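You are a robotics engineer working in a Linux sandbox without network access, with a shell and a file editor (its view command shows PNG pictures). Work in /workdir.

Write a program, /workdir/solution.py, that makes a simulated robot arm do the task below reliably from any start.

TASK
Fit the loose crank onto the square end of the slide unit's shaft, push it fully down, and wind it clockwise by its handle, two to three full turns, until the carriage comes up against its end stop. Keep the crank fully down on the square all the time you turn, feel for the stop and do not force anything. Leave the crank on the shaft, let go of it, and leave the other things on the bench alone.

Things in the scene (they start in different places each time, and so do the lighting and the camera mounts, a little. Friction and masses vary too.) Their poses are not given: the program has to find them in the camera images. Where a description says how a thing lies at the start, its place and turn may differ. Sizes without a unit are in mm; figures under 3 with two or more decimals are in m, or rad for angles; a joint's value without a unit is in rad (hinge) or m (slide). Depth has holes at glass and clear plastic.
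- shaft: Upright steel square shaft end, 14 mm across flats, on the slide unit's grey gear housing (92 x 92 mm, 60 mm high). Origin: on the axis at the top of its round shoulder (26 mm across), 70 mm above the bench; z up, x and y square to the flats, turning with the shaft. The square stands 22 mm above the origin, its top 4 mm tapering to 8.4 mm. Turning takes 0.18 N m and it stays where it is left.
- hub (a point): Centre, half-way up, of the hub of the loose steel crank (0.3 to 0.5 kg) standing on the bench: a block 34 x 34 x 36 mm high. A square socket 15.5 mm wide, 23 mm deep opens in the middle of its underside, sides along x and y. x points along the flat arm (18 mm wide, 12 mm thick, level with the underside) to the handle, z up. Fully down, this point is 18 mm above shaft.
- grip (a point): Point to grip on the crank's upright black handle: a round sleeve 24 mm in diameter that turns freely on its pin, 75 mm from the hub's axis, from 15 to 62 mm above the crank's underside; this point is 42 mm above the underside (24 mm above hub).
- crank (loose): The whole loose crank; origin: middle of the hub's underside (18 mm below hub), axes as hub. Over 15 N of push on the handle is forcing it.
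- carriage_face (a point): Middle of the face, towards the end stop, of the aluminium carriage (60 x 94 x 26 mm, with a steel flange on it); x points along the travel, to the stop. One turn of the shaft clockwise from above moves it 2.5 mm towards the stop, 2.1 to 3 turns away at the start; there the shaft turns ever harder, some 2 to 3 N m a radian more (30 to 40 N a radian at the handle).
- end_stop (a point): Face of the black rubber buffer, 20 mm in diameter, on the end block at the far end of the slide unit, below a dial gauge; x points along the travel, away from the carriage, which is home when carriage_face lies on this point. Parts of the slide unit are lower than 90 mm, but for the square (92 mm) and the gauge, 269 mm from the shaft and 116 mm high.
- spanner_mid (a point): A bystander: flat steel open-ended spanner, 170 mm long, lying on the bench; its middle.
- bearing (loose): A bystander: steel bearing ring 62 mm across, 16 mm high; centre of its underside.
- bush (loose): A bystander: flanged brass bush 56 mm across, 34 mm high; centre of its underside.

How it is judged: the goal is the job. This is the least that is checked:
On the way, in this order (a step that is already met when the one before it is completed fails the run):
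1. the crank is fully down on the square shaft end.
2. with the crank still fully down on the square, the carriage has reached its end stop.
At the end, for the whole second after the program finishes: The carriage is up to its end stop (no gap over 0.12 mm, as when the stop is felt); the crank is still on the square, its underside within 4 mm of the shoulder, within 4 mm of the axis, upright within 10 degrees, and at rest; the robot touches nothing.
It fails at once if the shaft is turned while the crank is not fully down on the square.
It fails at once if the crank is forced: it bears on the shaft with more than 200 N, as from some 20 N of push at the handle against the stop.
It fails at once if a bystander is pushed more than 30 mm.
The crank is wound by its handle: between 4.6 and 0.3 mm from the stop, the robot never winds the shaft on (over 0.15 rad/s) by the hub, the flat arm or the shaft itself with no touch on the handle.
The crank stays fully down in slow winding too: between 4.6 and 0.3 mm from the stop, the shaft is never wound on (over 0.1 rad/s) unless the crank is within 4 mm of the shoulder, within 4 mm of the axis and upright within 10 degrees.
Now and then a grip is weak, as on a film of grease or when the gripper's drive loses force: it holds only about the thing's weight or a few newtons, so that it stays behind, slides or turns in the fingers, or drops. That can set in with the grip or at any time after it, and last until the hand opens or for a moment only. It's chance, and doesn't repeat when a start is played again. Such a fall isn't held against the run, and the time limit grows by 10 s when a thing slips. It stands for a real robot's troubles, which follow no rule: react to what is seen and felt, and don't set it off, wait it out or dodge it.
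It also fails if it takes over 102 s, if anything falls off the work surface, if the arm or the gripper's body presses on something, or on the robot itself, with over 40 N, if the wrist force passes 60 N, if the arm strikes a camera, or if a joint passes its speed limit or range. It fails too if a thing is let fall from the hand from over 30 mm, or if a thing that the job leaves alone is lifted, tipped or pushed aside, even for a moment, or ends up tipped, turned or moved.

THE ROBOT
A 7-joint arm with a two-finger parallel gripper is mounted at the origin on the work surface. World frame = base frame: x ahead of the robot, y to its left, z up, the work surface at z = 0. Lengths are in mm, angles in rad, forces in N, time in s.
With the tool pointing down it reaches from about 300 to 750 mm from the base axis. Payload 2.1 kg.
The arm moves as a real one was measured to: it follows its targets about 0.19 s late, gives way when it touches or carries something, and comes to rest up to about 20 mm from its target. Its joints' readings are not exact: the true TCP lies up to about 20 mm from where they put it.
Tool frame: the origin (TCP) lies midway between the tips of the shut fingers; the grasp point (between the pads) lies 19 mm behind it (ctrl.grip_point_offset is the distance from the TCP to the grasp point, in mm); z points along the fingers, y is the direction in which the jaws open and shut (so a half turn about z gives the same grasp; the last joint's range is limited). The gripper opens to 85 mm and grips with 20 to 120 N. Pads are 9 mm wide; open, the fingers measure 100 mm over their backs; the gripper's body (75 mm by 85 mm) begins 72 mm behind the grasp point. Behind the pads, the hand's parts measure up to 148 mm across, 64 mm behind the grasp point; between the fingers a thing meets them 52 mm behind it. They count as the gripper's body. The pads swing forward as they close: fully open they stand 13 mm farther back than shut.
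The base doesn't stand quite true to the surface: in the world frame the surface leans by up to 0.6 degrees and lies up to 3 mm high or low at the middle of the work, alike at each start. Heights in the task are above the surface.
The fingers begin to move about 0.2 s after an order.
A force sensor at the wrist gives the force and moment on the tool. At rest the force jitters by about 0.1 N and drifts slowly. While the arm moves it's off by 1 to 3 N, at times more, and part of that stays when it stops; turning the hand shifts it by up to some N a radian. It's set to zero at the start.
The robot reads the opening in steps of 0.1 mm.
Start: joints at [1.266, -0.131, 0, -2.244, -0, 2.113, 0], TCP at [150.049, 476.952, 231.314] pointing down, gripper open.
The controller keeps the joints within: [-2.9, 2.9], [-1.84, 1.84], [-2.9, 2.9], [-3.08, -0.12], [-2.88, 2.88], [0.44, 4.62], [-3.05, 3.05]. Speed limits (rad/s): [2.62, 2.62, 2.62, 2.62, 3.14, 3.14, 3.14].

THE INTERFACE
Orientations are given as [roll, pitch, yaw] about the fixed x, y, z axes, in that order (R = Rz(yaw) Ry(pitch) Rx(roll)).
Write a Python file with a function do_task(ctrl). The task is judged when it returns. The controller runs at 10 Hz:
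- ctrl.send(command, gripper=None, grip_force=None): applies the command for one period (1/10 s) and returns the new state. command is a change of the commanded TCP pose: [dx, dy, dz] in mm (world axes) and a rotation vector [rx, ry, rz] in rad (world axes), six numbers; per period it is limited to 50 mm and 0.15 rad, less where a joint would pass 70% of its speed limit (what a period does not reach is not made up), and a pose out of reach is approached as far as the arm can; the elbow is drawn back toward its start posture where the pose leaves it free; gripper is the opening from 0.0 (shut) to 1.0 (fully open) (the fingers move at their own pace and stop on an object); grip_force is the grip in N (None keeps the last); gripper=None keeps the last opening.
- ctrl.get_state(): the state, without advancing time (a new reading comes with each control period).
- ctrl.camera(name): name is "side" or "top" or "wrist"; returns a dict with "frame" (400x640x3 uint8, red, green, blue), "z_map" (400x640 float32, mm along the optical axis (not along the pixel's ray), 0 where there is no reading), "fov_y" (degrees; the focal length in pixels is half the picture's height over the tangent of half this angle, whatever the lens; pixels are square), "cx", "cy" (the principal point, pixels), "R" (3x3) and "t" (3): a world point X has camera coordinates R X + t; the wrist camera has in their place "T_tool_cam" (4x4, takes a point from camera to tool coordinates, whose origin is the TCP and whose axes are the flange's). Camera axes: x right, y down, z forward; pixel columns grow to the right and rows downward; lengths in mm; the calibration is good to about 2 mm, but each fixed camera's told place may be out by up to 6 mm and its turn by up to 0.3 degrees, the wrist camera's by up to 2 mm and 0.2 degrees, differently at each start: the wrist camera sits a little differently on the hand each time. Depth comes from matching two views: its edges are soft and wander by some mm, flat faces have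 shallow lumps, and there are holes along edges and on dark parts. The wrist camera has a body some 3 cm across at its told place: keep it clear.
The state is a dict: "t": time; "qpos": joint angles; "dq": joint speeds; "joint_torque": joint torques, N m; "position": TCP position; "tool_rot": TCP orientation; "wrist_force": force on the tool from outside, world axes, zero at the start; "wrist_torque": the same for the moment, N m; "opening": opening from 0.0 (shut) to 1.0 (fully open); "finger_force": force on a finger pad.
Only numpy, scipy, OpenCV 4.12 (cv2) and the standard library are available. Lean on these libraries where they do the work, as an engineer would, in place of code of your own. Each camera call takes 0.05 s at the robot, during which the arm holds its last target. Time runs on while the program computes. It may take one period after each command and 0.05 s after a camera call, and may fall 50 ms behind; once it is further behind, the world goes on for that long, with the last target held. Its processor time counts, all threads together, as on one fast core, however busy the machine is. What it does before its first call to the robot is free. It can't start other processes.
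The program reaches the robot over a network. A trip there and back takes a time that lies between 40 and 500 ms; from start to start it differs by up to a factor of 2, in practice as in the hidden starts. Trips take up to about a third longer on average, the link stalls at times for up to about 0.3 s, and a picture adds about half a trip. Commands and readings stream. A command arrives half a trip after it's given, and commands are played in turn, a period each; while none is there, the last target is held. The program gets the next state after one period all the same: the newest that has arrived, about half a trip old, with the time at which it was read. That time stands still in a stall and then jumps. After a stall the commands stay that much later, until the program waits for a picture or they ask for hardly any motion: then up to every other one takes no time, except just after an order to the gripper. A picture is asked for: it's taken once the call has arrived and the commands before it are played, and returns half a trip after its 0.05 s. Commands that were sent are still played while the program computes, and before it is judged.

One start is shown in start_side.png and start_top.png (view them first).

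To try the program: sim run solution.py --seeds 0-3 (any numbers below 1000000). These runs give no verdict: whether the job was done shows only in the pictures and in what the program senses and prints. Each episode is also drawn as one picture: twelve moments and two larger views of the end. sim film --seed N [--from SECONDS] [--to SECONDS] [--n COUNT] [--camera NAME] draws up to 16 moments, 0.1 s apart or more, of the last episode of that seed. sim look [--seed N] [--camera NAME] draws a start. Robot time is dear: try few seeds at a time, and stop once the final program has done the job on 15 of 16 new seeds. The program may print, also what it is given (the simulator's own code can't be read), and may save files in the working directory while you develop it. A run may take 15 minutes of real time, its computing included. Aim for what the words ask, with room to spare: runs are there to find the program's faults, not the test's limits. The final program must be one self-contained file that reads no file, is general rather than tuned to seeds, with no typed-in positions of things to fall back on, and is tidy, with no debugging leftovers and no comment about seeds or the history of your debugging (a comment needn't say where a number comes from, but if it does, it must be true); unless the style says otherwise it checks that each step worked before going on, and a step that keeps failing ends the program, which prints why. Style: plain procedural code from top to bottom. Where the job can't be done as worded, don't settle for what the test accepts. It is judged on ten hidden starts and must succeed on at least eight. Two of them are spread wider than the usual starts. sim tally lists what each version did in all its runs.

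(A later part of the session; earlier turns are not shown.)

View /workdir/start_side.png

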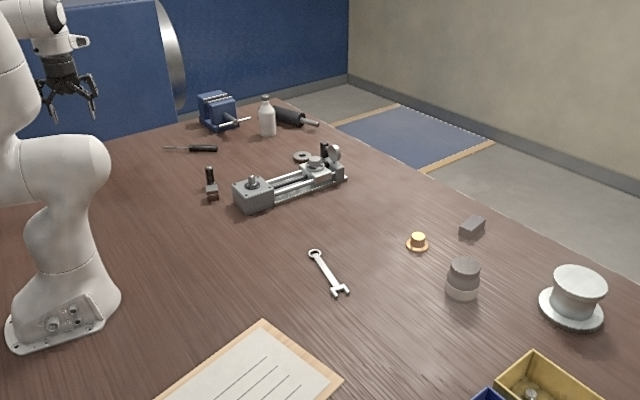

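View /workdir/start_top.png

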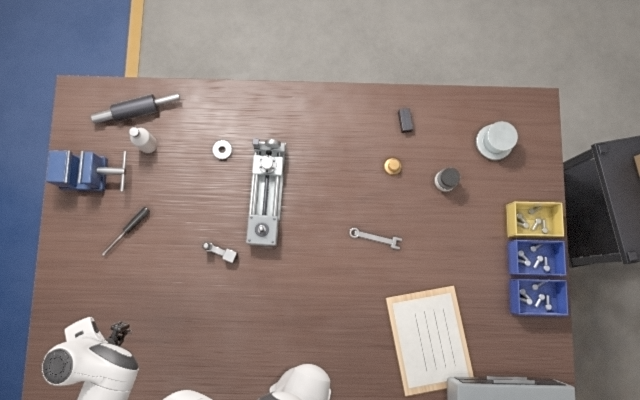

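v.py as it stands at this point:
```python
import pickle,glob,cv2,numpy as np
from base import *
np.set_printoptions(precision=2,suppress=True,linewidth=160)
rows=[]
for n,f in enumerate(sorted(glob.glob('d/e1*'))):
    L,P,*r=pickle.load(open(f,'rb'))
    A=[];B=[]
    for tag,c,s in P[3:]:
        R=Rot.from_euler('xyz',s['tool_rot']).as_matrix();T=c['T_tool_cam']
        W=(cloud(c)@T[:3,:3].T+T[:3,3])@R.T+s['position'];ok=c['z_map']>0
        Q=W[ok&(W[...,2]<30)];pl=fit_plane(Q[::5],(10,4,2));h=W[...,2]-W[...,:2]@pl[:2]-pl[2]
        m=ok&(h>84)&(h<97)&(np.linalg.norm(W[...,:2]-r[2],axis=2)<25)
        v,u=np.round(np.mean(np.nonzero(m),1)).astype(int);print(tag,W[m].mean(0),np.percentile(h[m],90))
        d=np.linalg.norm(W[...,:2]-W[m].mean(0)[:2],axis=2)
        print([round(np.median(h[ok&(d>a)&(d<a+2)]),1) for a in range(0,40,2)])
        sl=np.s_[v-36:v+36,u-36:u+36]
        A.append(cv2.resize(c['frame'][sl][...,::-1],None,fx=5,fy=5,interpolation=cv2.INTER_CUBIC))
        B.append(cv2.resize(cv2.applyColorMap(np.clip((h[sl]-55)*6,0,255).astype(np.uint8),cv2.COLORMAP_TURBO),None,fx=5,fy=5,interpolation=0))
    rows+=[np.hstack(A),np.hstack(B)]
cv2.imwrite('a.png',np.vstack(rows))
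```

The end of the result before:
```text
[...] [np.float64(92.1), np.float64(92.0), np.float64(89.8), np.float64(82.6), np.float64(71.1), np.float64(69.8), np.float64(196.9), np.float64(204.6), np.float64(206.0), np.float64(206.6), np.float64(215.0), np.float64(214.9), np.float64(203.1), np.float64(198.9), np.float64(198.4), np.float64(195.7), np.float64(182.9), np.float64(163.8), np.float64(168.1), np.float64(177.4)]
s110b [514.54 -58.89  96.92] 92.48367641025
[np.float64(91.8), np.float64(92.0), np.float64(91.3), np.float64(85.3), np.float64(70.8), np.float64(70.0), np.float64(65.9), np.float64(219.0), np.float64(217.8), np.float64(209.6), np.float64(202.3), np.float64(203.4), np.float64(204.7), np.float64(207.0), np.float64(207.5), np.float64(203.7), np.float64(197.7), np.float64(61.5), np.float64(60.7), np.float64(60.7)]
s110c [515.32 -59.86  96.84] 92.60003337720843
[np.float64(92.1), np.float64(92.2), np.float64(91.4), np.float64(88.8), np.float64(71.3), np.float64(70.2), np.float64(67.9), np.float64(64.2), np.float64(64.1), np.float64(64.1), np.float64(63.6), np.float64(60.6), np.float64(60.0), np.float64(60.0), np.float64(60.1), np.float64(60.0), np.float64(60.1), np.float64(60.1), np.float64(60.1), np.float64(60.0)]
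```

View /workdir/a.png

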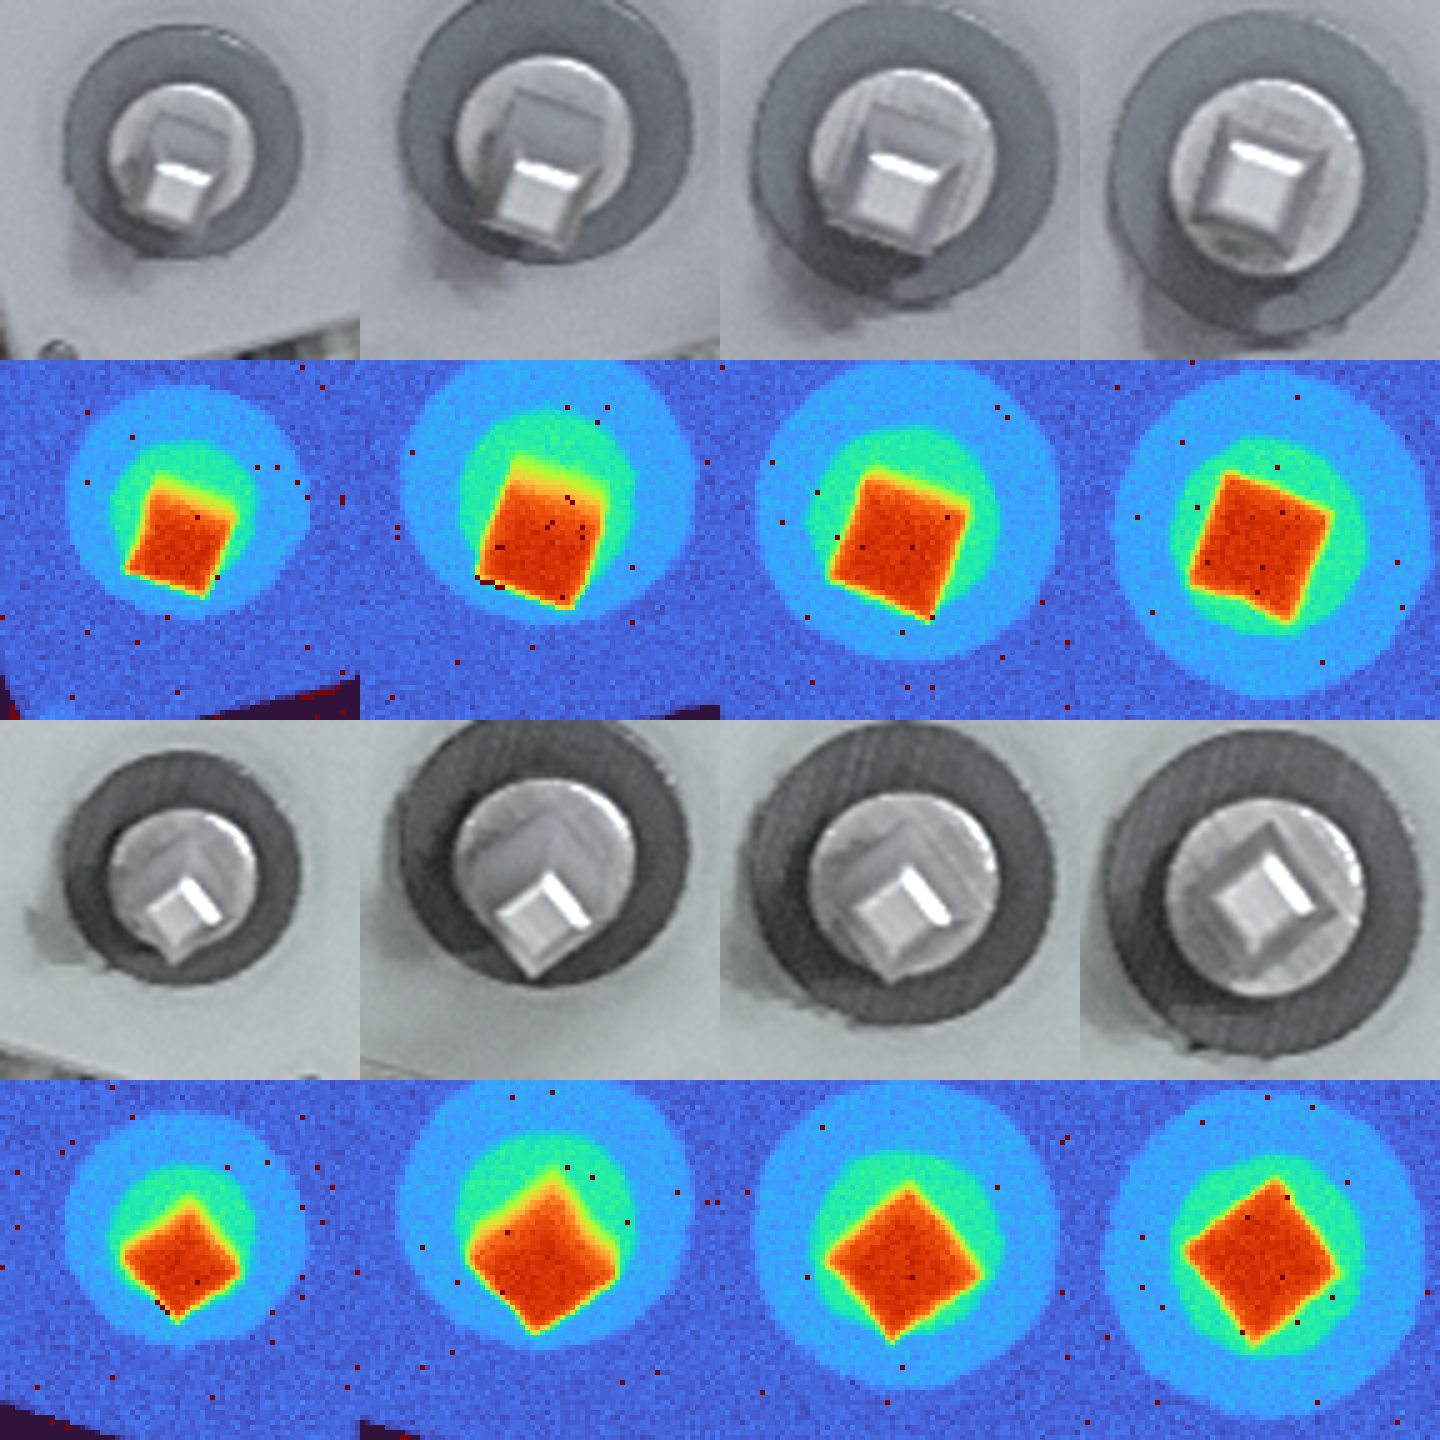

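```bash
cd /workdir; cat > solution.py <<'E'
"""Fit the crank on the slide unit's square shaft and wind the carriage up to its stop.

Poses are 4x4 matrices in the frame of the arm's own readings (mm, rad, N). That frame is
off by centimetres and a degree or two, so every fine move is made from a wrist picture
taken close by, with heights and the vertical taken from the bench in that same picture.
"""
import cv2
import numpy as np
from scipy import ndimage
from scipy.optimize import least_squares
from scipy.spatial.transform import Rotation

# Parts. Heights on the crank are above its underside, the others above the bench.
HUB_HALF, HUB_TOP = 17.0, 36.0
THROW, HANDLE_RADIUS, HANDLE_TOP, HANDLE_GRIP = 75.0, 12.0, 62.0, 42.0
HOUSING_HALF, HOUSING_TOP = 46.0, 60.0
SHOULDER, SQUARE_HALF, TAPER_START, SHAFT_TOP = 70.0, 7.0, 88.0, 92.0

# Robot.
PERIOD = 0.1
STROKE = 85.0
TIPS_ON_HUB = 7.0           # height of the TCP above the crank's underside when carrying
CARRY_HEIGHT = 135.0        # of the TCP: the crank clears the gauge
HUB_FORCE, HANDLE_FORCE, LIGHT_FORCE = 100.0, 50.0, 20.0
BUMP_FORCE = 22.0           # a free move stops at this force
SEAT_FORCE = 14.0

# Winding. The stop is at least 2.1 turns away; the last stretch is wound slowly.
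FAST_SPEED, SLOW_SPEED, CREEP_SPEED = 75.0, 26.0, 9.0
FAST_TURNS, MOST_TURNS = 1.9, 3.3
RUNNING_PUSH = 2.4
STOP_PUSH = 7.0

# Height map made from the top camera.
CELL, MAP_CORNER, MAP_SHAPE = 3.0, np.array([150.0, -700.0]), (270, 467)

TRIES = 4


class Failed(Exception):
    """A step failed for good; the text says why."""


# ---------------------------------------------------------------- geometry

def pose(position=(0, 0, 0), rotvec=(0, 0, 0)):
    T = np.eye(4)
    T[:3, :3] = Rotation.from_rotvec(rotvec).as_matrix()
    T[:3, 3] = position
    return T


def shift(x=0.0, y=0.0, z=0.0, yaw=0.0):
    return pose((x, y, z), (0, 0, yaw))


POINT_DOWN = pose(rotvec=(np.pi, 0, 0))


def transform(T, points):
    return points @ T[:3, :3].T + T[:3, 3]


def relative(frame, T):
    return np.linalg.inv(frame) @ T


def wrap(angle, period=2 * np.pi):
    return (angle + period / 2) % period - period / 2


def yaw_of(T):
    return np.arctan2(T[1, 0], T[0, 0])


def bearing_of(T):
    return np.arctan2(T[1, 3], T[0, 3])


def tilt_between(A, B):
    return np.arccos(np.clip(A[:3, 2] @ B[:3, 2], -1, 1))


def difference(goal, T):
    """Move and turn, in world axes, that take T to goal."""
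    turn = Rotation.from_matrix(goal[:3, :3] @ T[:3, :3].T).as_rotvec()
    return np.r_[goal[:3, 3] - T[:3, 3], turn]


def displaced(T, delta):
    moved = pose(T[:3, 3] + delta[:3], delta[3:])
    moved[:3, :3] = moved[:3, :3] @ T[:3, :3]
    return moved


def turned_to(frame, yaw):
    return frame @ shift(yaw=yaw - yaw_of(frame))


def fit_plane(points, tolerances):
    """Frame on the plane that most points lie on, above the origin, z along its normal."""
    A = np.c_[points[:, :2], np.ones(len(points))]
    c = np.array([0.0, 0.0, np.median(points[:, 2])])
    for tolerance in tolerances:
        near = np.abs(points[:, 2] - A @ c) < tolerance
        c = np.linalg.lstsq(A[near], points[near, 2], rcond=None)[0]
    return pose((0, 0, c[2]), (np.arctan(c[1]), -np.arctan(c[0]), 0))


# ---------------------------------------------------------------- top camera

def fill_holes(values, holes):
    nearest = ndimage.distance_transform_edt(holes, return_distances=False, return_indices=True)
    return values[tuple(nearest)]


def focal_length(picture):
    return picture["z_map"].shape[0] / 2 / np.tan(np.radians(picture["fov_y"] / 2))


def camera_points(picture, depth):
    v, u = np.indices(depth.shape)
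    f = focal_length(picture)
    return np.dstack([(u - picture["cx"]) / f * depth, (v - picture["cy"]) / f * depth, depth])


def height_map(picture):
    """Heights above the bench on a grid, and the bench's frame."""
    depth = picture["z_map"]
    points = (camera_points(picture, depth)[depth > 0] - picture["t"]) @ picture["R"]
    cells = np.round((points[:, :2] - MAP_CORNER) / CELL).astype(int)
    keep = (cells >= 0).all(1) & (cells < MAP_SHAPE).all(1) & (points[:, 2] > -40)
    points, cells = points[keep], cells[keep]
    bench = fit_plane(points[::7], (20, 10, 5))
    heights = np.full(MAP_SHAPE, -np.inf, np.float32)
    heights[tuple(cells.T)] = transform(np.linalg.inv(bench), points)[:, 2]
    return np.clip(fill_holes(heights, np.isinf(heights)), -5, 150)


def crank_shape(x, y):
    """Heights of the standing crank about its hub, and where to compare them."""
    h = np.where((x > 0) & (x < THROW + 9) & (abs(y) < 9), 12.0, 0.0)
    h[(abs(x) < HUB_HALF) & (abs(y) < HUB_HALF)] = HUB_TOP
    h[np.hypot(x - THROW, y) < HANDLE_RADIUS] = HANDLE_TOP
    return h, np.hypot(x - np.clip(x, 0, THROW), y) < 36


def unit_shape(x, y):
    """Rough heights of the slide unit about its shaft, and where to compare them."""
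    h = np.where((x > 0) & (x < 270) & (abs(y) < 44), np.where(x > 170, 65.0, 35.0), 0.0)
    h[(abs(x) < HOUSING_HALF) & (abs(y) < HOUSING_HALF)] = HOUSING_TOP
    h[np.hypot(x, y) < 11] = 85
    return h, (x > -70) & (x < 150) & (abs(y) < 70) | (x > 0) & (x < 260) & (abs(y) < 40)


def match_shape(heights, shape, size):
    """Best place and turn of a shape in the height map, and its relative misfit."""
    n = int(size / CELL)
    x, y = np.mgrid[-n:n + 1, -n:n + 1] * CELL
    padded = cv2.copyMakeBorder(heights, n, n, n, n, cv2.BORDER_CONSTANT, value=0)
    best, least = None, np.inf
    for yaw in np.radians(np.arange(0, 360, 10)):
        h, mask = shape(x * np.cos(yaw) + y * np.sin(yaw), y * np.cos(yaw) - x * np.sin(yaw))
        h = cv2.GaussianBlur(h.astype(np.float32), (0, 0), 1.5)
        misfit = cv2.matchTemplate(padded, h, cv2.TM_SQDIFF, mask=mask.astype(np.float32))
        misfit /= (h[mask] ** 2).sum()
        cell = np.unravel_index(misfit.argmin(), misfit.shape)
        if misfit[cell] < least:
            best, least = shift(*(MAP_CORNER + CELL * np.array(cell)), yaw=yaw), misfit[cell]
    return best, least


# ---------------------------------------------------------------- wrist camera

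def make_view(picture, tool):
    """A wrist picture as points in space, with the bench's frame under the tool."""
    depth = fill_holes(picture["z_map"], picture["z_map"] <= 0)
    camera = tool @ picture["T_tool_cam"]
    points = transform(camera, camera_points(picture, depth))
    foot = shift(tool[0, 3], tool[1, 3])
    sample = points[::4, ::4].reshape(-1, 3) - foot[:3, 3]
    bench = foot @ fit_plane(sample[abs(sample[:, 2]) < 40], (15, 6, 3, 2))
    return {"picture": picture, "tool": tool, "camera": camera, "points": points, "bench": bench,
            "on_bench": transform(np.linalg.inv(bench), points),
            "pixel_area": (depth / focal_length(picture)) ** 2}


def patches(view, low, high, least_area, most_area):
    """Centres (bench frame) of the flat patches of a given size between two heights."""
    points = view["on_bench"]
    mask = ((points[..., 2] > low) & (points[..., 2] < high)).astype(np.uint8)
    mask = cv2.morphologyEx(mask, cv2.MORPH_OPEN, np.ones((7, 7), np.uint8))
    count, labels = cv2.connectedComponents(mask)
    areas = np.bincount(labels.ravel(), view["pixel_area"].ravel())
    return [np.median(points[labels == k], axis=0) for k in range(1, count)
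            if least_area < areas[k] < most_area]


def outline(view, face, reach, drop):
    """Points (x, y in the face's frame) where a raised face falls away by more than drop.

    Edges of things in front of the face are left out.
    """
    to_face = np.linalg.inv(face)
    points = transform(to_face, view["points"])
    on = (abs(points[..., 2]) < drop).astype(np.uint8)
    below = (points[..., 2] <= -drop).astype(np.uint8)
    hidden = (points[..., 2] >= 2 * drop).astype(np.uint8)
    cross = cv2.getStructuringElement(cv2.MORPH_CROSS, (3, 3))
    edge = (on & cv2.dilate(below, cross)) | (below & cv2.dilate(on, cross))
    edge &= 1 - cv2.dilate(hidden, cross, iterations=5)
    eye = (to_face @ view["camera"])[:3, 3]
    rays = points[edge > 0] - eye
    xy = eye[:2] - rays[:, :2] * (eye[2] / rays[:, 2:])
    return xy[np.hypot(*xy.T) < reach]


def fit_square(view, face, half, drop):
    """Pose of a square face from its outline, starting from a guess; None if it isn't there."""
    xy = outline(view, face, 1.42 * half + 4, drop)
    if len(xy) < 60:
        return None

    def misfit(p):
        c, s = np.cos(p[2]), np.sin(p[2])
        return abs((xy - p[:2]) @ [[c, -s], [s, c]]).max(1) - half

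    p = np.zeros(3)
    for scale in (3.0, 0.7):
        p = least_squares(misfit, p, loss="cauchy", f_scale=scale, x_scale=(1, 1, 1 / half)).x
    if np.mean(abs(misfit(p)) < 2) < 0.55:
        return None
    return face @ shift(p[0], p[1], yaw=p[2])


def fit_hub(view, guess):
    """Pose of the crank from the top of its hub, lean included; None if it isn't there."""
    face = guess @ shift(z=HUB_TOP)
    points = transform(np.linalg.inv(face), view["points"]).reshape(-1, 3)
    points = points[(abs(points) < (12, 12, 10)).all(1)]
    if len(points) < 200:
        return None
    face = fit_square(view, face @ fit_plane(points, (6, 2.5, 1.5)), HUB_HALF, 3.0)
    return None if face is None else face @ shift(z=-HUB_TOP)


def fit_handle(view, guess):
    """Centre of the top of the handle, near a guessed point; None if it isn't there."""
    bench = view["bench"]
    guess = transform(np.linalg.inv(bench), guess)
    tops = [p for p in patches(view, guess[2] - 10, guess[2] + 12, 200, 800)
            if np.linalg.norm(p[:2] - guess[:2]) < 30]
    if not tops:
        return None
    face = bench @ pose(tops[0])
    xy = outline(view, face, HANDLE_RADIUS + 6, 5.0)
    if len(xy) < 40:
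        return None
    centre = least_squares(lambda p: np.hypot(*(xy - p).T) - HANDLE_RADIUS, np.zeros(2),
                           loss="cauchy").x
    return transform(face, np.r_[centre, 0])


def find_crank(view, base):
    """Pose of the upright crank whose underside is about base above the bench, or None."""
    hubs = patches(view, base + HUB_TOP - 4, base + HUB_TOP + (24 if base else 4), 800, 1700)
    handles = patches(view, base + HANDLE_TOP - 10, base + HANDLE_TOP + 26, 200, 800)
    for hub in hubs:
        for handle in handles:
            arm = handle - hub
            if abs(np.hypot(*arm[:2]) - THROW) < 8:
                yaw = np.arctan2(arm[1], arm[0])
                guess = view["bench"] @ shift(*hub[:2], hub[2] - HUB_TOP, yaw)
                crank = fit_hub(view, guess)
                if crank is not None:
                    return turned_to(crank, yaw_of(guess))
    return None


def fit_housing(view, guess):
    """Frame on the bench under the shaft, x along the housing; None if it isn't there."""
    flat = relative(view["bench"], guess)
    face = view["bench"] @ shift(flat[0, 3], flat[1, 3], HOUSING_TOP, yaw_of(flat))
    face = fit_square(view, face, HOUSING_HALF, 4.0)
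    return None if face is None else face @ shift(z=-HOUSING_TOP)


def find_housing(view, guess):
    """As fit_housing, from a rough guess: the square's tip is found first."""
    rough = relative(view["bench"], guess)
    for tip in patches(view, TAPER_START - 6, SHAFT_TOP + 3, 110, 320):
        if np.linalg.norm(tip[:2] - rough[:2, 3]) < 45:
            return fit_housing(view, view["bench"] @ shift(*tip[:2], yaw=yaw_of(rough)))
    return None


def square_turn(view, housing):
    """Turn of the shaft's flats in the housing's frame, or None.

    The outline in depth gives it roughly; the straight edges in the image refine it.
    """
    face = housing @ shift(z=TAPER_START)
    xy = outline(view, face, 13, 7.0)
    if len(xy) < 60:
        return None
    z = (xy - xy.mean(0)) @ [1, 1j]
    rough = np.angle(-np.sum(z ** 4 * (abs(z) - abs(z).mean()) * -1 / abs(z) ** 4) * -1) / 4
    return rough
E
cat > v.py <<'E'
import pickle,glob,cv2,numpy as np,time
from solution import *
np.set_printoptions(precision=2,suppress=True,linewidth=160)
def tp(s):
    T=np.eye(4);T[:3,:3]=Rotation.from_euler('xyz',s['tool_rot']).as_matrix();T[:3,3]=s['position'];return T
def sh(T): return None if T is None else (T[:3,3],round(np.degrees(yaw_of(T)),2))
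for n,f in enumerate(sorted(glob.glob('d/e1*'))):
    L,P,c,ca,u,ua=pickle.load(open(f,'rb'))
    for tag,pic,s in P:
        t=time.process_time()
        v=make_view(pic,tp(s));t1=time.process_time()-t
        k=find_crank(v,0);print(tag,'crank',sh(k),k is not None and (np.degrees(tilt_between(k,v['bench'])),relative(v['bench'],k)[2,3]),patches(v,52,88,200,800)[:1],t1,time.process_time()-t)
        if tag[0]=='s':
            h=find_housing(v,shift(*u,yaw=ua));print('   H',sh(h))
            if h is not None:
                xy=outline(v,h@shift(z=88),13,7.);z=(xy-xy.mean(0))@[1,1j]
                a=np.angle(-np.sum((z/abs(z))**4*(abs(z)-abs(z).mean())))/4
                q=fit_square(v,h@shift(*xy.mean(0),88,a),7,7.)
                print('   sq',np.degrees(a),sh(relative(h,q)))
for f in sorted(glob.glob('d/start*')):
    H=height_map(pickle.load(open(f,'rb'))['top']);k,e=match_shape(H,crank_shape,112)
    i,j=((k[:2,3]+37*k[:2,0]-MAP_CORNER)/3).astype(int);H[i-20:i+20,j-20:j+20]=0
    k2,e2=match_shape(H,crank_shape,112);print(sh(k),e,sh(k2),e2)
E
python3 v.py
```

```text
c200 crank (array([473.72, 139.98,   7.42]), np.float64(9.13)) (np.float64(0.8144785475845898), np.float64(0.16379416040005434)) [array([96.85,  1.05, 62.62])] 0.027236670000000074 0.05725433099999999
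c100 crank None False [] 0.019163907000000036 0.026747198999999888
c70 crank None False [] 0.01844343699999995 0.026533539999999967
s160 crank (array([470.91, 133.26,   4.53]), np.float64(7.85)) (np.float64(0.44889588605246683), np.float64(0.03398022927250377)) [array([ 14.2 , 137.28,  62.7 ])] 0.016444086000000135 0.04393674599999997
   H (array([542.41,  -8.28,   7.3 ]), np.float64(16.2))
   sq -35.762120752335775 (array([-0.47,  1.52, 88.  ]), np.float64(-35.55))
s110 crank (array([469.8 , 134.1 ,   4.55]), np.float64(7.85)) (np.float64(0.30280905430997707), np.float64(0.1102218798576784)) [array([ 15.81, 137.77,  62.62])] 0.01619459600000006 0.040925195000000025
   H (array([541.79,  -7.57,   7.21]), np.float64(15.93))
   sq -36.1815006653512 (array([-0.65,  1.47, 88.  ]), np.float64(-36.49))
s110b crank (array([470.12, 133.33,   3.9 ]), np.float64(7.26)) (np.float64(0.21596699979706238), np.float64(0.0755829880363379)) [array([-25.51, 136.33,  62.57])] 0.01749223699999991 0.040408634999999915
   H None
s110c crank (array([470.78, 132.44,   3.36]), np.float64(7.05)) (np.float64(0.14460359810752493), np.float64(0.08476800590800959)) [array([-55.31, 135.02,  62.6 ])] 0.016219565999999963 0.040630404000000064
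   H None
c200 crank (array([521.43, 266.21,   9.53]), np.float64(111.38)) (np.float64(0.6537572281139141), np.float64(0.11867072595823558)) [array([-19.69,  62.71,  62.7 ])] 0.018906368000000118 0.043253686000000124
c100 crank (array([519.47, 266.46,   9.42]), np.float64(111.28)) (np.float64(0.37184104300829157), np.float64(0.0636669313545184)) [array([-21.83,  63.05,  62.55])] 0.02532825999999999 0.049633857999999975
c70 crank None False [] 0.015264535000000024 0.02358783100000017
s160 crank None False [] 0.016638786000000128 0.024688998000000018
   H None
s110 crank None False [] 0.014741406000000179 0.02221643800000006
   H (array([517.09, -61.47,   7.09]), np.float64(-16.24))
   sq -34.21313524269754 (array([-1.24,  1.76, 88.  ]), np.float64(-34.71))
s110b crank None False [] 0.015252496000000004 0.02219133800000006
   H None
s110c crank None False [] 0.014377005000000054 0.021218397000000166
   H None
(array([456., 155.,   0.]), np.float64(10.0)) 0.15665643 (array([525., 572.,   0.]), np.float64(-100.0)) 0.4293346
(array([489., 383.,   0.]), np.float64(-170.0)) 0.22027686 (array([594., 467.,   0.]), np.float64(100.0)) 0.4187744
(array([516., 272.,   0.]), np.float64(110.0)) 0.20048402 (array([528., 455.,   0.]), np.float64(120.0)) 0.44888127
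(array([390., 314.,   0.]), np.float64(-30.0)) 0.17086308 (array([492., 545.,   0.]), np.float64(-90.0)) 0.4162191
(array([ 459., -382.,    0.]), np.float64(70.0)) 0.14223799 (array([633., 476.,   0.]), np.float64(150.0)) 0.43621016
(array([546., 233.,   0.]), np.float64(140.0)) 0.2034754 (array([573., 464.,   0.]), np.float64(110.0)) 0.35179725
(array([402., 296.,   0.]), np.float64(-110.0)) 0.1309157 (array([489., 521.,   0.]), np.float64(-70.0)) 0.4404324
(array([ 642., -322.,    0.]), np.float64(-120.0)) 0.26921576 (array([552., 491.,   0.]), np.float64(-80.0)) 0.4252966
```

```bash
cd /workdir; cat > v2.py <<'E'
exec(open('v.py').read().split('for n,f in')[0])
rows=[]
for n,f in enumerate(sorted(glob.glob('d/e1*'))):
    L,P,c,ca,u,ua=pickle.load(open(f,'rb'));A=[]
    for tag,pic,s in P[3:]:
        v=make_view(pic,tp(s))
        print(tag,patches(v,82,95,20,1000))
        tip=[p for p in patches(v,82,95,20,1000)][0]
        face=v['bench']@shift(*tip[:2],60,np.radians([16,-16][n]))
        xy=outline(v,face,70,4.)
        g=np.mgrid[-60:60:.3,-60:60:.3];X=transform(np.linalg.inv(v['camera'])@face,np.dstack([g[0],g[1],0*g[0]]))
        f_=focal_length(pic);im=cv2.remap(pic['frame'][...,::-1],(X[...,0]/X[...,2]*f_+pic['cx']).astype('f'),(X[...,1]/X[...,2]*f_+pic['cy']).astype('f'),cv2.INTER_CUBIC)
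        for p in xy:
            i,j=((p+60)/.3).astype(int)
            if 0<=i<400 and 0<=j<400: im[i,j]=(0,0,255)
        cv2.rectangle(im,(47,47),(353,353),(0,255,0))
        A.append(im)
    rows.append(np.hstack(A))
cv2.imwrite('a.png',np.vstack(rows))
A=[]
for f in sorted(glob.glob('d/start*')):
    H=height_map(pickle.load(open(f,'rb'))['top']);k,e=match_shape(H,crank_shape,112)
    g=np.mgrid[-30:106:6,-24:25:6];X=(transform(k,np.dstack([g[0],g[1],0*g[0]]))[...,:2]-MAP_CORNER)/3
    A.append(ndimage.map_coordinates(H,[X[...,0],X[...,1]],order=1))
print(np.mean(A,0).T.round());print(np.array(A)[:,:,4].round())
E
python3 v2.py
```

View /workdir/a.png

```text
s160 [array([ 11.56, -12.78,  90.88])]
s110 [array([ 13.06, -12.29,  90.65])]
s110b [array([-27.82, -13.08,  91.04])]
s110c [array([-57.23, -14.78,  91.19])]
s160 [array([  4.29, -12.47,  90.92])]
s110 [array([  7.82, -10.39,  90.71])]
s110b [array([-33.17, -10.37,  90.93])]
s110c [array([-62.96, -11.38,  91.12])]
[[ 1. -0.  1.  2.  2.  2.  3.  1.  0. -2. -2.  1.  1.  1. -1.  1.  3.  3.  2.  2.  1.  1.  1.]
 [-1.  4.  6. 11. 14. 13. 14.  9.  4.  2. -1.  0.  0. -0.  1.  6.  8. 12. 10.  6.  4.  2.  1.]
 [-1.  5. 21. 29. 32. 28. 30. 27. 11.  3.  3.  2.  2.  3.  5. 11. 28. 38. 36. 19.  7.  1. -1.]
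 [ 1.  8. 22. 33. 36. 36. 36. 33. 19.  9.  9.  8.  8.  7. 12. 21. 43. 54. 55. 40. 14.  3. -0.]
 [ 1.  7. 21. 35. 39. 37. 35. 33. 20. 12. 11.  8. 10.  8. 13. 20. 47. 61. 61. 46. 20.  4. -0.]
 [ 0.  5. 22. 34. 37. 38. 36. 33. 19.  9. 10.  8.  9.  9. 10. 16. 42. 57. 58. 43. 15.  4. -1.]
 [ 0.  5. 18. 31. 32. 34. 32. 30. 13.  4.  4.  6.  4.  3.  3.  5. 18. 30. 33. 15.  5.  3.  0.]
 [ 1.  2. 12. 18. 23. 23. 21. 15.  6. -0. -1. -1.  1.  1. -0. -0.  2.  5.  6.  6.  3. -0. -1.]
 [-0. -0.  3.  6.  6.  7.  3.  2.  1. -1. -1. -1. -1.  0. -0. -0.  1.  2.  1.  0.  0. -1.  1.]]
[[ 0.  1. 23. 41. 38. 45. 38. 31. 21. 10. 13.  8. 14.  5. 17. 24. 58. 63. 57. 50. 37. 15.  2.]
 [ 2. 11. 31. 35. 38. 37. 32. 30. 28. 12. 10.  9. 12.  9. 12. 10. 42. 63. 62. 14.  4.  3. -2.]
 [ 1.  4. 16. 37. 39. 41. 35. 28. 18. 10. 11.  9.  6.  9. 10. 11. 47. 60. 60. 54. 39. 15. -1.]
 [-3. 11. 15. 32. 42. 32. 45. 34. 19. 19. 15.  8.  9. 10.  8. 18. 38. 60. 64. 41. 10.  3.  2.]
 [-2.  1. 12. 27. 34. 30. 30. 34.  5. 13. 12.  8. 11. 10. 16. 29. 52. 61. 63. 49.  1. -5. -1.]
 [-2.  6. 12. 30. 37. 33. 37. 33. 26. 10.  9.  8. 11. 12. 10. 28. 57. 64. 63. 53. 22.  1. -1.]
 [ 4. 14. 27. 39. 41. 34. 32. 40. 27.  9. 10.  9.  8.  4. 15. 25. 44. 57. 60. 59. 14. -3. -1.]
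 [ 5.  7. 29. 40. 44. 42. 33. 31. 17. 11.  8.  6.  9.  6. 16. 17. 37. 58. 58. 50. 29.  6.  2.]]
```

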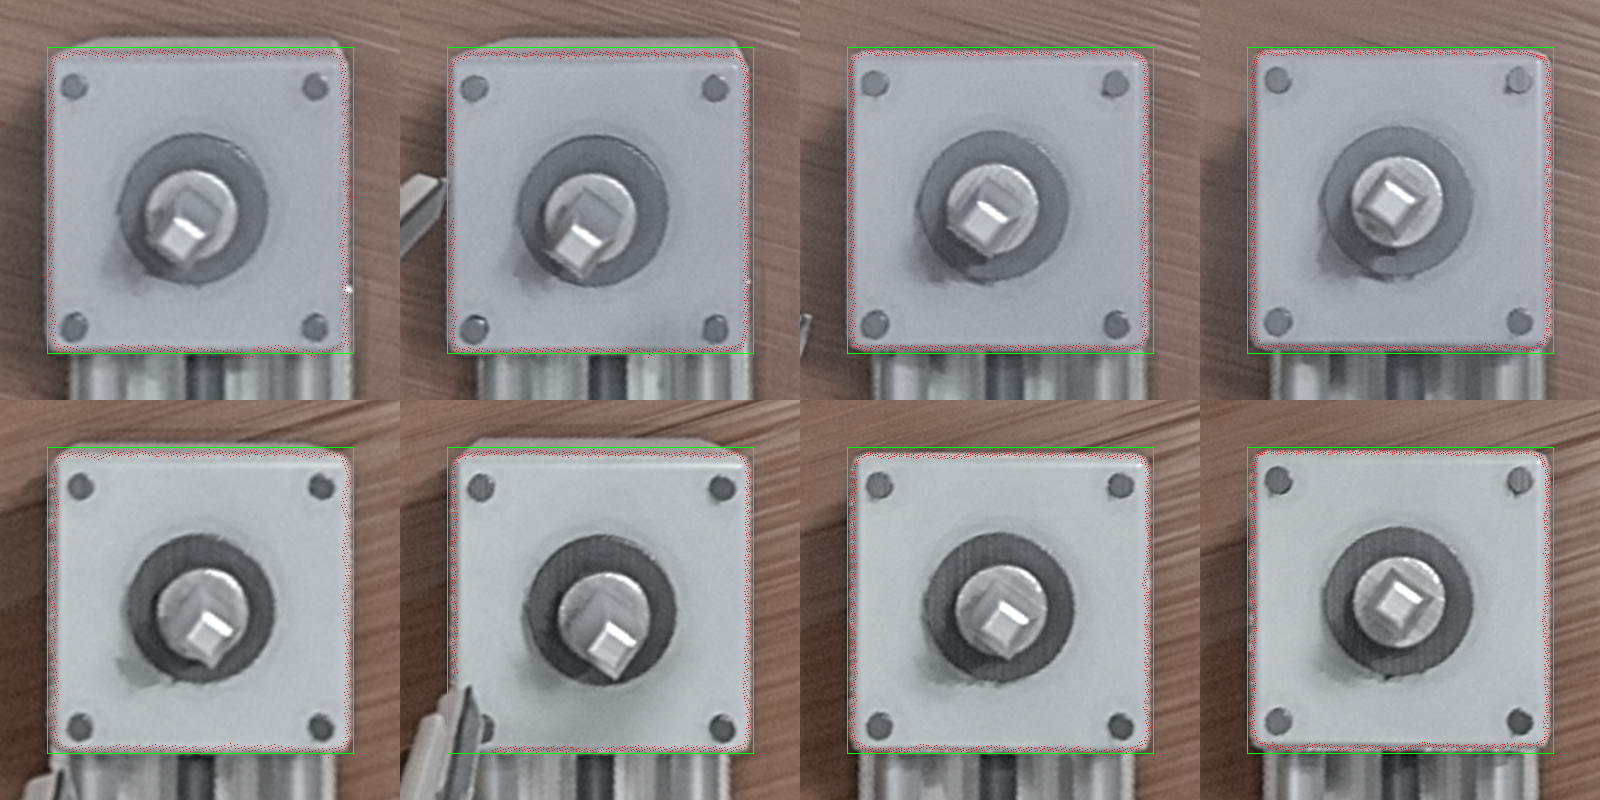

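```bash
cd /workdir; python3 - <<'E'
s=open('solution.py').read()
s=s.replace("""@ [[c, -s], [s, c]]).max(1) - half

    p = np.zeros(3)
    for scale in (3.0, 0.7):
        p = least_squares(misfit, p, loss="cauchy", f_scale=scale, x_scale=(1, 1, 1 / half)).x
""","""@ [[c, -s], [s, c]]).max(1) - half + p[3]

    p = np.array([0.0, 0.0, 0.0, 1.0])      # x, y, turn, and how far soft edges shrink the face
    for scale in (3.0, 0.8):
        p = least_squares(lambda p: np.r_[misfit(p), np.full(20, p[3] - 1.2)], p, loss="cauchy",
                          f_scale=scale, x_scale=(1, 1, 1 / half, 1)).x
""")
s=s[:s.index("    z = (xy - xy.mean(0))")]+'''    centre = xy.mean(0)
    z = (xy - centre) @ [1, 1j]
    rough = np.angle(-np.sum(np.exp(4j * np.angle(z)) * (abs(z) - abs(z).mean()))) / 4
    grey = cv2.cvtColor(view["picture"]["frame"], cv2.COLOR_RGB2GRAY).astype(np.float32)
    grey = cv2.GaussianBlur(np.log(grey + 20), (0, 0), 0.6)
    x, y = np.mgrid[-8.5:8.6:0.25, -8.5:8.6:0.25]
    grid, window = np.dstack([x, y, 0 * x]), np.clip(10 - np.hypot(x, y), 0, 2)
    turns = rough + np.radians(np.arange(-10, 10.1, 0.5))
    sharpness = []
    for turn in turns:
        patch = sample_image(view, grey, transform(face @ shift(*centre, yaw=turn), grid))
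        dx, dy = np.gradient(patch)
        sharpness.append(np.sum((dx * window).sum(1) ** 2) + np.sum((dy * window).sum(0) ** 2))
    return rough, turns[np.argmax(sharpness)]


def sample_image(view, image, points):
    picture = view["picture"]
    p = transform(np.linalg.inv(view["camera"]), points)
    uv = p[..., :2] / p[..., 2:] * focal_length(picture) + (picture["cx"], picture["cy"])
    return cv2.remap(image, uv.astype(np.float32), None, cv2.INTER_CUBIC)
'''
s=s.replace("return np.clip(fill_holes(heights, np.isinf(heights)), -5, 150)","return cv2.GaussianBlur(np.clip(fill_holes(heights, np.isinf(heights)), -5, 150), (0, 0), 1.0)").replace("(0, 0), 1.5)","(0, 0), 1.8)").replace('"""Heights above the bench on a grid, and the bench\'s frame."""','"""Heights above the bench on a grid."""')
open('solution.py','w').write(s)
s=open('v.py').read()
a=s.index("                xy=outline");b=s.index("for f in sorted(glob.glob('d/start")
s=s[:a]+'''                print('   sq',np.degrees(square_turn(v,h))+np.degrees(yaw_of(h)))
                o=[]
                for sx,sy in((1,1),(1,-1),(-1,1),(-1,-1)):
                    x,y=np.mgrid[-6:6.1:.25,-6:6.1:.25];im=sample_image(v,pic['frame'][...,1].astype('f'),transform(h,np.dstack([x+36*sx,y+36*sy,0*x+61.5])))
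                    w=im<(np.percentile(im,15)+np.percentile(im,85))/2;o.append((x[w].mean(),y[w].mean()))
                print('   screws',np.mean(o,0))
'''+s[b:]
open('v.py','w').write(s)
E
python3 v.py
```

```text
c200 crank (array([473.75, 139.69,   7.42]), np.float64(9.13)) (np.float64(0.8144785475841424), np.float64(0.16632219494475198)) [array([96.85,  1.05, 62.62])] 0.03386166300000004 0.06818541899999997
c100 crank None False [] 0.023690659999999975 0.03181127499999992
c70 crank None False [] 0.019501936999999803 0.027298982999999888
s160 crank (array([470.89, 133.31,   4.53]), np.float64(7.85)) (np.float64(0.4488958860500311), np.float64(0.03362297788774171)) [array([ 14.2 , 137.28,  62.7 ])] 0.015692236000000026 0.040017194999999894
   H (array([541.12,  -7.06,   7.26]), np.float64(16.02))
   sq [-19.57 -19.57]
   screws [ 1.24 -1.05]
s110 crank (array([469.78, 134.1 ,   4.55]), np.float64(7.85)) (np.float64(0.3028090543087735), np.float64(0.11016884511296432)) [array([ 15.81, 137.77,  62.62])] 0.015544965999999993 0.03978914099999997
   H (array([540.17,  -6.24,   7.16]), np.float64(16.16))
   sq [-20.25 -19.25]
   screws [ 1.42 -1.08]
s110b crank (array([470.1 , 133.34,   3.9 ]), np.float64(7.26)) (np.float64(0.21596699979706238), np.float64(0.07563782506455663)) [array([-25.51, 136.33,  62.57])] 0.015690096000000153 0.03727255300000021
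   H (array([540.83,  -7.19,   6.76]), np.float64(15.92))
   sq [-22.21 -19.71]
   screws [ 0.94 -1.01]
s110c crank (array([470.75, 132.45,   3.36]), np.float64(7.05)) (np.float64(0.14460359810752493), np.float64(0.08469844440798902)) [array([-55.31, 135.02,  62.6 ])] 0.014452093999999915 0.038670494
   H (array([541.56,  -8.05,   6.38]), np.float64(15.9))
   sq [-21.7 -20.2]
   screws [ 0.35 -0.82]
c200 crank (array([521.51, 266.23,   9.53]), np.float64(111.38)) (np.float64(0.6537572281122415), np.float64(0.11903817356695434)) [array([-19.69,  62.71,  62.7 ])] 0.01580497600000008 0.03781822300000015
c100 crank (array([519.49, 266.45,   9.42]), np.float64(111.28)) (np.float64(0.37184104300829157), np.float64(0.06384118965306484)) [array([-21.83,  63.05,  62.55])] 0.021036598000000017 0.04287597899999995
c70 crank None False [] 0.015592355999999974 0.02346621800000004
s160 crank None False [] 0.01547772600000008 0.023366318000000108
   H (array([517.21, -60.54,   6.99]), np.float64(-15.92))
   sq [-52.76 -54.26]
   screws [ 1.37 -0.24]
s110 crank None False [] 0.015188066000000111 0.02236594100000011
   H (array([516.25, -59.34,   7.05]), np.float64(-16.11))
   sq [-50.45 -50.95]
   screws [ 1.37 -0.62]
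s110b crank None False [] 0.014549935999999875 0.021489189999999825
   H (array([517.13, -60.18,   6.69]), np.float64(-16.07))
   sq [-50.57 -53.07]
   screws [ 0.88 -0.37]
s110c crank None False [] 0.014953936000000168 0.02219495100000013
   H (array([517.63, -60.94,   6.34]), np.float64(-16.01))
   sq [-51.43 -51.93]
   screws [ 0.49 -0.48]
(array([456., 155.,   0.]), np.float64(10.0)) 0.07279213 (array([525., 572.,   0.]), np.float64(-100.0)) 0.36197868
(array([489., 383.,   0.]), np.float64(-170.0)) 0.11548382 (array([594., 467.,   0.]), np.float64(100.0)) 0.3596951
(array([516., 272.,   0.]), np.float64(110.0)) 0.122139566 (array([489., 518.,   0.]), np.float64(-60.0)) 0.37548214
(array([390., 314.,   0.]), np.float64(-30.0)) 0.08795685 (array([492., 545.,   0.]), np.float64(-90.0)) 0.34707984
(array([ 459., -382.,    0.]), np.float64(70.0)) 0.060317494 (array([633., 476.,   0.]), np.float64(150.0)) 0.37330097
(array([546., 233.,   0.]), np.float64(140.0)) 0.10741246 (array([573., 464.,   0.]), np.float64(110.0)) 0.28464696
(array([402., 296.,   0.]), np.float64(-110.0)) 0.063962474 (array([489., 524.,   0.]), np.float64(-70.0)) 0.3712046
(array([ 642., -322.,    0.]), np.float64(-120.0)) 0.17735967 (array([552., 491.,   0.]), np.float64(-80.0)) 0.35088882
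```

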